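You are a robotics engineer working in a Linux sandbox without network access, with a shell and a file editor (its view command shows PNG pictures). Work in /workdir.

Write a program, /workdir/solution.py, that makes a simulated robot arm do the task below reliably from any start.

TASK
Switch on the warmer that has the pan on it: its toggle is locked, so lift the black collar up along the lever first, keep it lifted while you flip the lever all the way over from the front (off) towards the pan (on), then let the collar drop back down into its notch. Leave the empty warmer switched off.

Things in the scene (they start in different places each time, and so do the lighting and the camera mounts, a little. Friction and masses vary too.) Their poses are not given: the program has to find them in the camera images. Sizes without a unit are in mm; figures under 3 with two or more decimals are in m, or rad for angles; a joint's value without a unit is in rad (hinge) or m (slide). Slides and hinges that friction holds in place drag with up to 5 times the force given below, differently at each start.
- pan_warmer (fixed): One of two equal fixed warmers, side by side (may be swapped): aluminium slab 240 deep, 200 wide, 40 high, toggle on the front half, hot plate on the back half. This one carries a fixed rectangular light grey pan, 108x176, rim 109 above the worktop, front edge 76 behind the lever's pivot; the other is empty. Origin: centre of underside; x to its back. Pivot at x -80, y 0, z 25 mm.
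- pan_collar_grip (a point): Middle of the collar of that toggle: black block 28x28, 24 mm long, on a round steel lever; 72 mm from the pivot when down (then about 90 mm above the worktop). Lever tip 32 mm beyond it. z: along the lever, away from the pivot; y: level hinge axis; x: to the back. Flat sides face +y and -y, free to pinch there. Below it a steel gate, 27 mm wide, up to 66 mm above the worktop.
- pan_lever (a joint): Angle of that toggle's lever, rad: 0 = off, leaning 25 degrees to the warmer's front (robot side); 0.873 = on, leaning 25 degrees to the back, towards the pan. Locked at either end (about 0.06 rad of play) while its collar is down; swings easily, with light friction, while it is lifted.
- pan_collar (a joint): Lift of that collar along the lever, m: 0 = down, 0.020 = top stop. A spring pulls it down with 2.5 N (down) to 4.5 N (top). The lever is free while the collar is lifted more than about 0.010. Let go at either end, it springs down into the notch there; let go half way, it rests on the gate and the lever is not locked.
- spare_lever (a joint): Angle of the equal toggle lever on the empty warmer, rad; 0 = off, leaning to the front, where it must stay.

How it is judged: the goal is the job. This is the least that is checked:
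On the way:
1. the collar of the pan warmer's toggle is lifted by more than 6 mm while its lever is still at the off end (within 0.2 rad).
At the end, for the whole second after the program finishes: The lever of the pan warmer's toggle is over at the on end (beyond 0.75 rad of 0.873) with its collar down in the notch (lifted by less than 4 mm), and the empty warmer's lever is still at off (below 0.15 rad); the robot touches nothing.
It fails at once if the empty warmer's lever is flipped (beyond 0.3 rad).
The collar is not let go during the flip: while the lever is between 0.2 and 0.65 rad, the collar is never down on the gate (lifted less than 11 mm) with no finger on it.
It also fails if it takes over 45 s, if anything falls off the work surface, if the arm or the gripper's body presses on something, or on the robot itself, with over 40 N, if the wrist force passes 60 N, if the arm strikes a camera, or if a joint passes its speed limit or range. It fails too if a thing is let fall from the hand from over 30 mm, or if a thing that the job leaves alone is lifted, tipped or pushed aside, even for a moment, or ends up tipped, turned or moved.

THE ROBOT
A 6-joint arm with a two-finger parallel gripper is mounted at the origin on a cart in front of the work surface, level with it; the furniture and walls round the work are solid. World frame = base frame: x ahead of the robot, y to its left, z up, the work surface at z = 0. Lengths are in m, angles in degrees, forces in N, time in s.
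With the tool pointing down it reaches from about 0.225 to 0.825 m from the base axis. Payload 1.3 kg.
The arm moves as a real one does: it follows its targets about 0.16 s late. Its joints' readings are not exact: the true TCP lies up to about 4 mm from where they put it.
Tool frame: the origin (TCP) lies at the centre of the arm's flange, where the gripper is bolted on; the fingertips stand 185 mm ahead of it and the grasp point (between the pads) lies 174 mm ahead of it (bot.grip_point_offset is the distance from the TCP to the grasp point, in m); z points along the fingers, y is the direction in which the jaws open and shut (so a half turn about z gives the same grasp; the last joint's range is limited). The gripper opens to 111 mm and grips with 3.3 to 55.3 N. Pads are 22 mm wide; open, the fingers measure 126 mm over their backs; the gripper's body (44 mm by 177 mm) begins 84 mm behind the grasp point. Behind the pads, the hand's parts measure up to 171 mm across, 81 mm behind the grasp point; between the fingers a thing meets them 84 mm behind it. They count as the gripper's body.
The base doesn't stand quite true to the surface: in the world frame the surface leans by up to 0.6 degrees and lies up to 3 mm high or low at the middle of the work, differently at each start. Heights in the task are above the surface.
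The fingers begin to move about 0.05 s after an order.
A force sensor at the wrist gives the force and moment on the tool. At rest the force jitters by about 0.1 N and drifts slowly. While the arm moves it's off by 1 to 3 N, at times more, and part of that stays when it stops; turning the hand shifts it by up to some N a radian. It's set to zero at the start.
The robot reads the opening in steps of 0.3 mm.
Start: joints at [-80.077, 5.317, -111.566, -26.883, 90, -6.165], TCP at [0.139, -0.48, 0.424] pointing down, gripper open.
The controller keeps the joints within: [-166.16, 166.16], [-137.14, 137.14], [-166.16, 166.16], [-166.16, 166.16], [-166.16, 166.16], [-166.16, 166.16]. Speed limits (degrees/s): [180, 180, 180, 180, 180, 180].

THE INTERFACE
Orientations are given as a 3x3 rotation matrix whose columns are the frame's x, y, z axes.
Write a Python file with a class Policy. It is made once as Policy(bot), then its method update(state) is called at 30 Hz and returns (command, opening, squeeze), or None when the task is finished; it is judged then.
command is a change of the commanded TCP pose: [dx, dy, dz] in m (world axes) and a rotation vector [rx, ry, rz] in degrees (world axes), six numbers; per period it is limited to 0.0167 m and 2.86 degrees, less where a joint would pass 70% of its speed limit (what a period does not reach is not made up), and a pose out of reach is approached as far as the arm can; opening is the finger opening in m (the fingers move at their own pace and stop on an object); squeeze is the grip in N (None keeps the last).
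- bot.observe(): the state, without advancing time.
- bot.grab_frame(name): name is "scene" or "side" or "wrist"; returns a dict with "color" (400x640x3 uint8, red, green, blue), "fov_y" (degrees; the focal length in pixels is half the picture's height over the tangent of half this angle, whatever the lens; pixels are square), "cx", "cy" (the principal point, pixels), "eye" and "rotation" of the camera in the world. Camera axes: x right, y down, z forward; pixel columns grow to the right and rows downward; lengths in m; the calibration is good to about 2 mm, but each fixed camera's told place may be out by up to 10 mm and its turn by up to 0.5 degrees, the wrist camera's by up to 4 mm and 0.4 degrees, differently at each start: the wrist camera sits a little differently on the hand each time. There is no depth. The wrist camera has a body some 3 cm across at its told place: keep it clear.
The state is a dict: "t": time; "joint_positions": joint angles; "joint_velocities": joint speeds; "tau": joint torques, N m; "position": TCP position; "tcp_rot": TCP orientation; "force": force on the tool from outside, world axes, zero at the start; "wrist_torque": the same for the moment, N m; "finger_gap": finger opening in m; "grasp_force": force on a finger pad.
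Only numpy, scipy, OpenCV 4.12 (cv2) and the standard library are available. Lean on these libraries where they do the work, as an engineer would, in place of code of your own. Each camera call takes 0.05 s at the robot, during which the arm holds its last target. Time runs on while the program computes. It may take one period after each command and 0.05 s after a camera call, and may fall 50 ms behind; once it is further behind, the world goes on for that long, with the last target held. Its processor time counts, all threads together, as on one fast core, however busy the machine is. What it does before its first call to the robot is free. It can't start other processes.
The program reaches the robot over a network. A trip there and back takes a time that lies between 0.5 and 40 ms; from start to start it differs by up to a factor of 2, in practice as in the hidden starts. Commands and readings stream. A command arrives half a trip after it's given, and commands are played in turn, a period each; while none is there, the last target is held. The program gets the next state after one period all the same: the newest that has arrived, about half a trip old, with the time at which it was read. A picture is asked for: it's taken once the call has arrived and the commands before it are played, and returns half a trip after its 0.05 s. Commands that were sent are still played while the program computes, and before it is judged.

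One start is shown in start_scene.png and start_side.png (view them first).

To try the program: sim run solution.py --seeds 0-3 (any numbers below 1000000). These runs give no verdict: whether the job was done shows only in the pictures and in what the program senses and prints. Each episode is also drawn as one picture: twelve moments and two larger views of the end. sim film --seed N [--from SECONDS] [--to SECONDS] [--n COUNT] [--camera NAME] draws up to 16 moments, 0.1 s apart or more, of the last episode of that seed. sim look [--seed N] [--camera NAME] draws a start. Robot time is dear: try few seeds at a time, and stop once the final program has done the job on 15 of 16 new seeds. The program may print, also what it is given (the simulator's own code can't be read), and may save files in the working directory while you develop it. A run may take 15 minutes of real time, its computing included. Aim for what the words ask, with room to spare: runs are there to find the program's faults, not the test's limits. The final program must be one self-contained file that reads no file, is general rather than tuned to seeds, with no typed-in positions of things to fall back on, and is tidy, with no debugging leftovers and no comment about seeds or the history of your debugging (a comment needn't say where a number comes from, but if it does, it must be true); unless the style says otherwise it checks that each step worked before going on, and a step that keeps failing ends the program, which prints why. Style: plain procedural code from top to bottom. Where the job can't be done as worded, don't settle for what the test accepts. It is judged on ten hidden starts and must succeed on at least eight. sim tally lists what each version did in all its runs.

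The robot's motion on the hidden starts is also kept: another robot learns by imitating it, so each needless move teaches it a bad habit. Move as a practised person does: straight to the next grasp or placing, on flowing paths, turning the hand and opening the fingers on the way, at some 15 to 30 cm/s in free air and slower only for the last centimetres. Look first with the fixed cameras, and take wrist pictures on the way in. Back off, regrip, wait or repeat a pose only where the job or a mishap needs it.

View /workdir/start_scene.png

View /workdir/start_side.png

```bash
cd /workdir; ls -la; sim --help; sim run --help; sim look --help; sim film --help; python3 -c "import scipy,cv2,sys;print(sys.version,scipy.__version__,cv2.__version__)"; nproc
```

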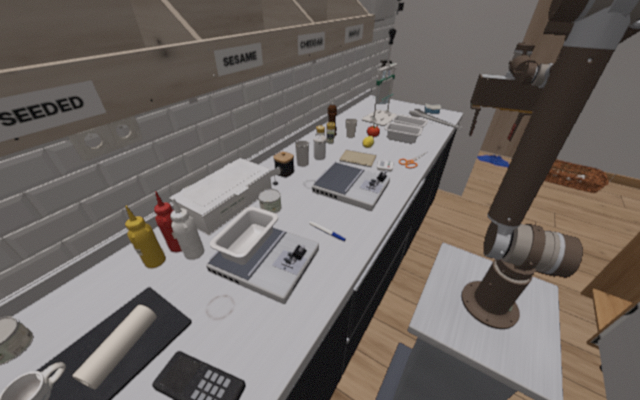

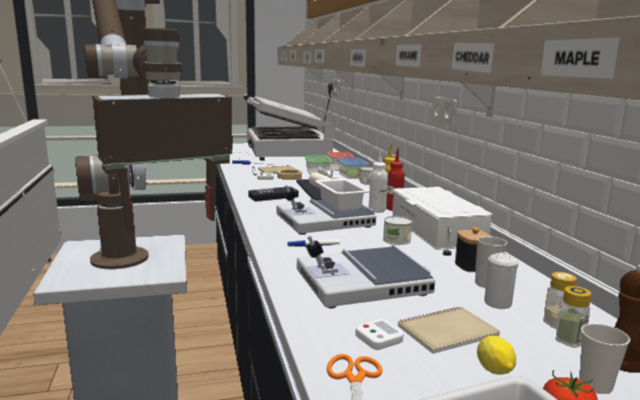

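```text
total 688
drwxr-xr-x  3 agent agent   4096 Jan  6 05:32 .
drwxr-xr-x 23 root  root    4096 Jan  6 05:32 ..
drwxr-xr-x  2 agent agent   4096 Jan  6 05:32 pics
-rw-r--r--  1 agent agent 384972 Jan  1  1970 start_scene.png
-rw-r--r--  1 agent agent 304713 Jan  1  1970 start_side.png
usage: sim [-h] {run,look,film,tally} ...

positional arguments:
  {run,look,film,tally}

options:
  -h, --help            show this help message and exit
usage: sim run [-h] [--seeds SEEDS] [--film] program

positional arguments:
  program

options:
  -h, --help     show this help message and exit
  --seeds SEEDS
  --film
usage: sim look [-h] [--seed SEED] [--camera CAMERA]

options:
  -h, --help       show this help message and exit
  --seed SEED
  --camera CAMERA
usage: sim film [-h] [--seed SEED] [--from START] [--to STOP] [--n N]
                [--camera CAMERA]

options:
  -h, --help       show this help message and exit
  --seed SEED
  --from START
  --to STOP
  --n N
  --camera CAMERA
3.13.15 (main, Aug  5 2026, 12:25:43) [GCC 15.3.0] 1.16.1 4.12.0
4
```

```bash
cd /workdir; for s in 1 2 3; do sim look --seed $s; done; sim look --seed 1 --camera wrist; ls pics
```

```text
picture: /workdir/pics/look_1.png
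picture: /workdir/pics/look_2.png
picture: /workdir/pics/look_3.png
picture: /workdir/pics/look_4.png
look_1.png
look_2.png
look_3.png
look_4.png
```

View /workdir/pics/look_1.png

View /workdir/pics/look_2.png

View /workdir/pics/look_3.png

View /workdir/pics/look_4.png

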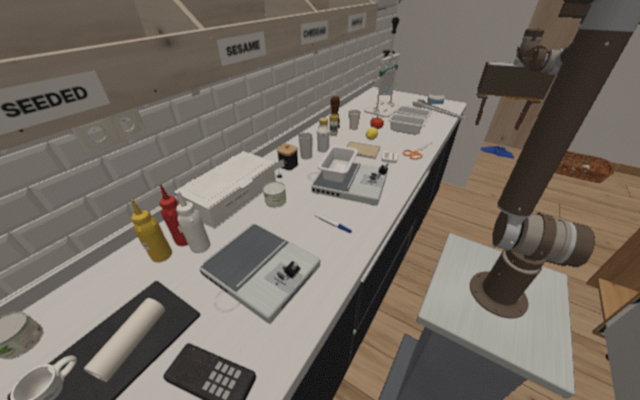

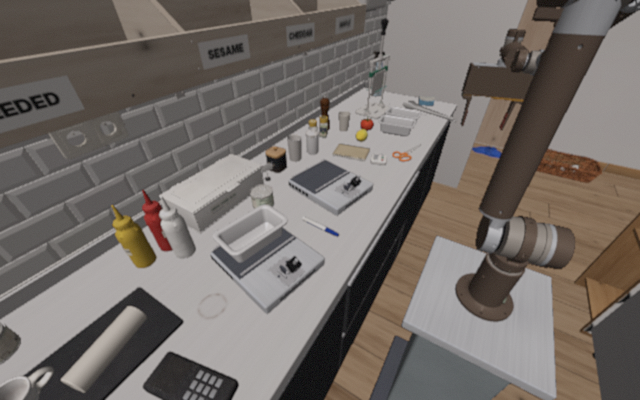

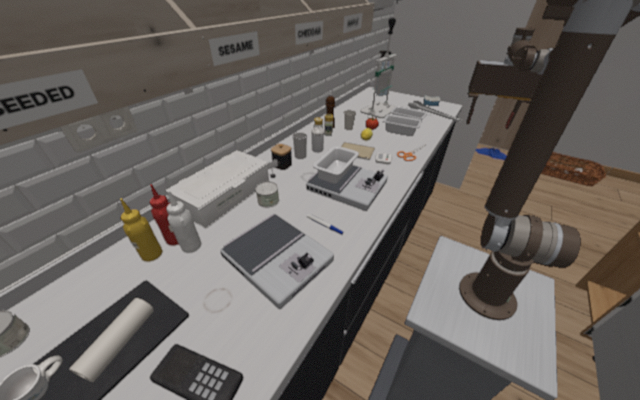

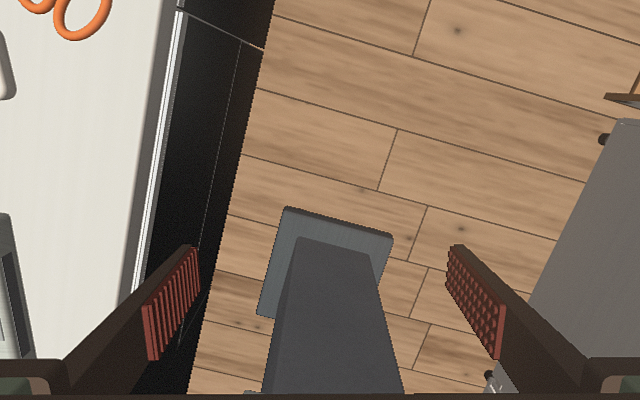

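```bash
cd /workdir; mkdir -p d; cat > probe.py <<'E'
import numpy as np, pickle, glob
class Policy:
    def __init__(s,bot): s.bot=bot
    def update(s,st):
        f={n:s.bot.grab_frame(n) for n in("scene","side","wrist")}
        k=len(glob.glob('/workdir/d/start_*.pkl'))
        pickle.dump((f,st),open(f'/workdir/d/start_{k:03d}.pkl','wb'))
        np.set_printoptions(precision=4,suppress=True)
        if k<2:
            print(st, s.bot.grip_point_offset)
            for n in f: print(n,{a:b for a,b in f[n].items() if a!='color'})
        return None
E
sim run probe.py --seeds 0-11; ls d pics
```

```text
seed 0: ran (1.47 s)
  peaks (forces smoothed over 0.04 s; joint_speed as a share of its limit): {'wrist_N': 1.86, 'joint_speed': 0.02}
seed 1: ran (1.47 s)
  peaks (forces smoothed over 0.04 s; joint_speed as a share of its limit): {'wrist_N': 1.86, 'joint_speed': 0.02}
  printed:
    {'t': 0.0, 'joint_positions': array([ -80.3218,    5.9559, -111.946 ,  -26.3258,   89.6621,   -6.1649]), 'joint_velocities': array([ 0.234 , -2.2126,  2.9267, -3.6203,  0.6317,  0.0688]), 'tau': array([  0.0918, -10.6485,   8.0447,  -1.8195,   0.0066,   0.0033]), 'position': array([ 0.1364, -0.4817,  0.4135]), 'tcp_rot': array([[ 0.2729, -0.962 , -0.0104],
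           [-0.9616, -0.2731,  0.0261],
           [-0.028 ,  0.0029, -0.9996]]), 'force': array([0., 0., 0.]), 'wrist_torque': array([0.0046, 0.0031, 0.0017]), 'grasp_force': 0.0, 'finger_gap': 0.11099999999999999} 0.1736
    scene {'fov_y': 70.98838068705922, 'cx': 322.7372999422674, 'cy': 203.0104146291608, 'eye': array([0.1649, 0.5598, 0.6061]), 'rotation': array([[-0.8493, -0.3365,  0.4067],
           [-0.5279,  0.5388, -0.6565],
           [ 0.0018, -0.7723, -0.6353]])}
    side {'fov_y': 41.28260016251368, 'cx': 320.53028966609753, 'cy': 207.55806656929107, 'eye': array([ 0.1787, -1.2416,  0.4725]), 'rotation': array([[ 0.9687, -0.0954,  0.2293],
           [-0.2476, -0.2973,  0.9221],
           [-0.0198, -0.95  , -0.3116]])}
    wrist {'fov_y': 53.743112185867204, 'cx': 320.2313874427913, 'cy': 198.657697072466, 'eye': array([ 0.1608, -0.5532,  0.3893]), 'rotation': array([[-0.9619, -0.2603, -0.0831],
           [-0.2732,  0.919 ,  0.2843],
           [ 0.0024,  0.2962, -0.9551]])}
seed 2: ran (1.46 s)
  peaks (forces smoothed over 0.04 s; joint_speed as a share of its limit): {'wrist_N': 1.87, 'joint_speed': 0.02}
seed 3: ran (1.47 s)
  peaks (forces smoothed over 0.04 s; joint_speed as a share of its limit): {'wrist_N': 0.02, 'joint_speed': 0.0}
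  printed:
    {'t': 0.0, 'joint_positions': array([ -79.8311,    5.3187, -111.9611,  -26.3288,   90.2608,   -6.165 ]), 'joint_velocities': array([-0.1084,  0.0152,  0.0197,  0.0417, -0.0229, -0.0648]), 'tau': array([ -0.1082, -16.46  ,   7.9748,  -1.5769,  -0.0013,  -0.0005]), 'position': array([ 0.1405, -0.4781,  0.4189]), 'tcp_rot': array([[ 0.2812, -0.9596,  0.0015],
           [-0.9595, -0.2811,  0.0171],
           [-0.016 , -0.0063, -0.9999]]), 'force': array([0., 0., 0.]), 'wrist_torque': array([-0.0036,  0.0006,  0.0028]), 'grasp_force': 0.0, 'finger_gap': 0.11099999999999999} 0.1736
    scene {'fov_y': 70.98838068705922, 'cx': 322.7372999422674, 'cy': 203.0104146291608, 'eye': array([0.1408, 0.5536, 0.6101]), 'rotation': array([[-0.8486, -0.3381,  0.407 ],
           [-0.529 ,  0.531 , -0.6619],
           [ 0.0077, -0.777 , -0.6294]])}
    side {'fov_y': 41.28260016251368, 'cx': 320.53028966609753, 'cy': 207.55806656929107, 'eye': array([ 0.1521, -1.2464,  0.4534]), 'rotation': array([[ 0.9671, -0.0374,  0.2516],
           [-0.2514, -0.2916,  0.9229],
           [ 0.0389, -0.9558, -0.2914]])}
    wrist {'fov_y': 53.743112185867204, 'cx': 320.2313874427913, 'cy': 198.657697072466, 'eye': array([ 0.1658, -0.5498,  0.3976]), 'rotation': array([[-0.9596, -0.2718, -0.0731],
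           [-0.2814,  0.9206,  0.2707],
           [-0.0063,  0.2803, -0.9599]])}
seed 4: ran (1.47 s)
  peaks (forces smoothed over 0.04 s; joint_speed as a share of its limit): {'wrist_N': 0.04, 'joint_speed': 0.0}
seed 5: ran (1.46 s)
  peaks (forces smoothed over 0.04 s; joint_speed as a share of its limit): {'wrist_N': 0.06, 'joint_speed': 0.0}
seed 6: ran (1.47 s)
  peaks (forces smoothed over 0.04 s; joint_speed as a share of its limit): {'wrist_N': 0.53, 'joint_speed': 0.01}
seed 7: ran (1.47 s)
  peaks (forces smoothed over 0.04 s; joint_speed as a share of its limit): {'wrist_N': 0.02, 'joint_speed': 0.0}
seed 8: ran (1.47 s)
  peaks (forces smoothed over 0.04 s; joint_speed as a share of its limit): {'wrist_N': 1.86, 'joint_speed': 0.02}
seed 9: ran (1.47 s)
  peaks (forces smoothed over 0.04 s; joint_speed as a share of its limit): {'wrist_N': 0.54, 'joint_speed': 0.01}
seed 10: ran (1.46 s)
  peaks (forces smoothed over 0.04 s; joint_speed as a share of its limit): {'wrist_N': 0.53, 'joint_speed': 0.01}
seed 11: ran (1.46 s)
  peaks (forces smoothed over 0.04 s; joint_speed as a share of its limit): {'wrist_N': 1.86, 'joint_speed': 0.02}
12 run
d:
start_000.pkl
start_001.pkl
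start_002.pkl
start_003.pkl
start_004.pkl
start_005.pkl
start_006.pkl
start_007.pkl
start_008.pkl
start_009.pkl
start_010.pkl
start_011.pkl

pics:
look_1.png
look_2.png
look_3.png
look_4.png
```

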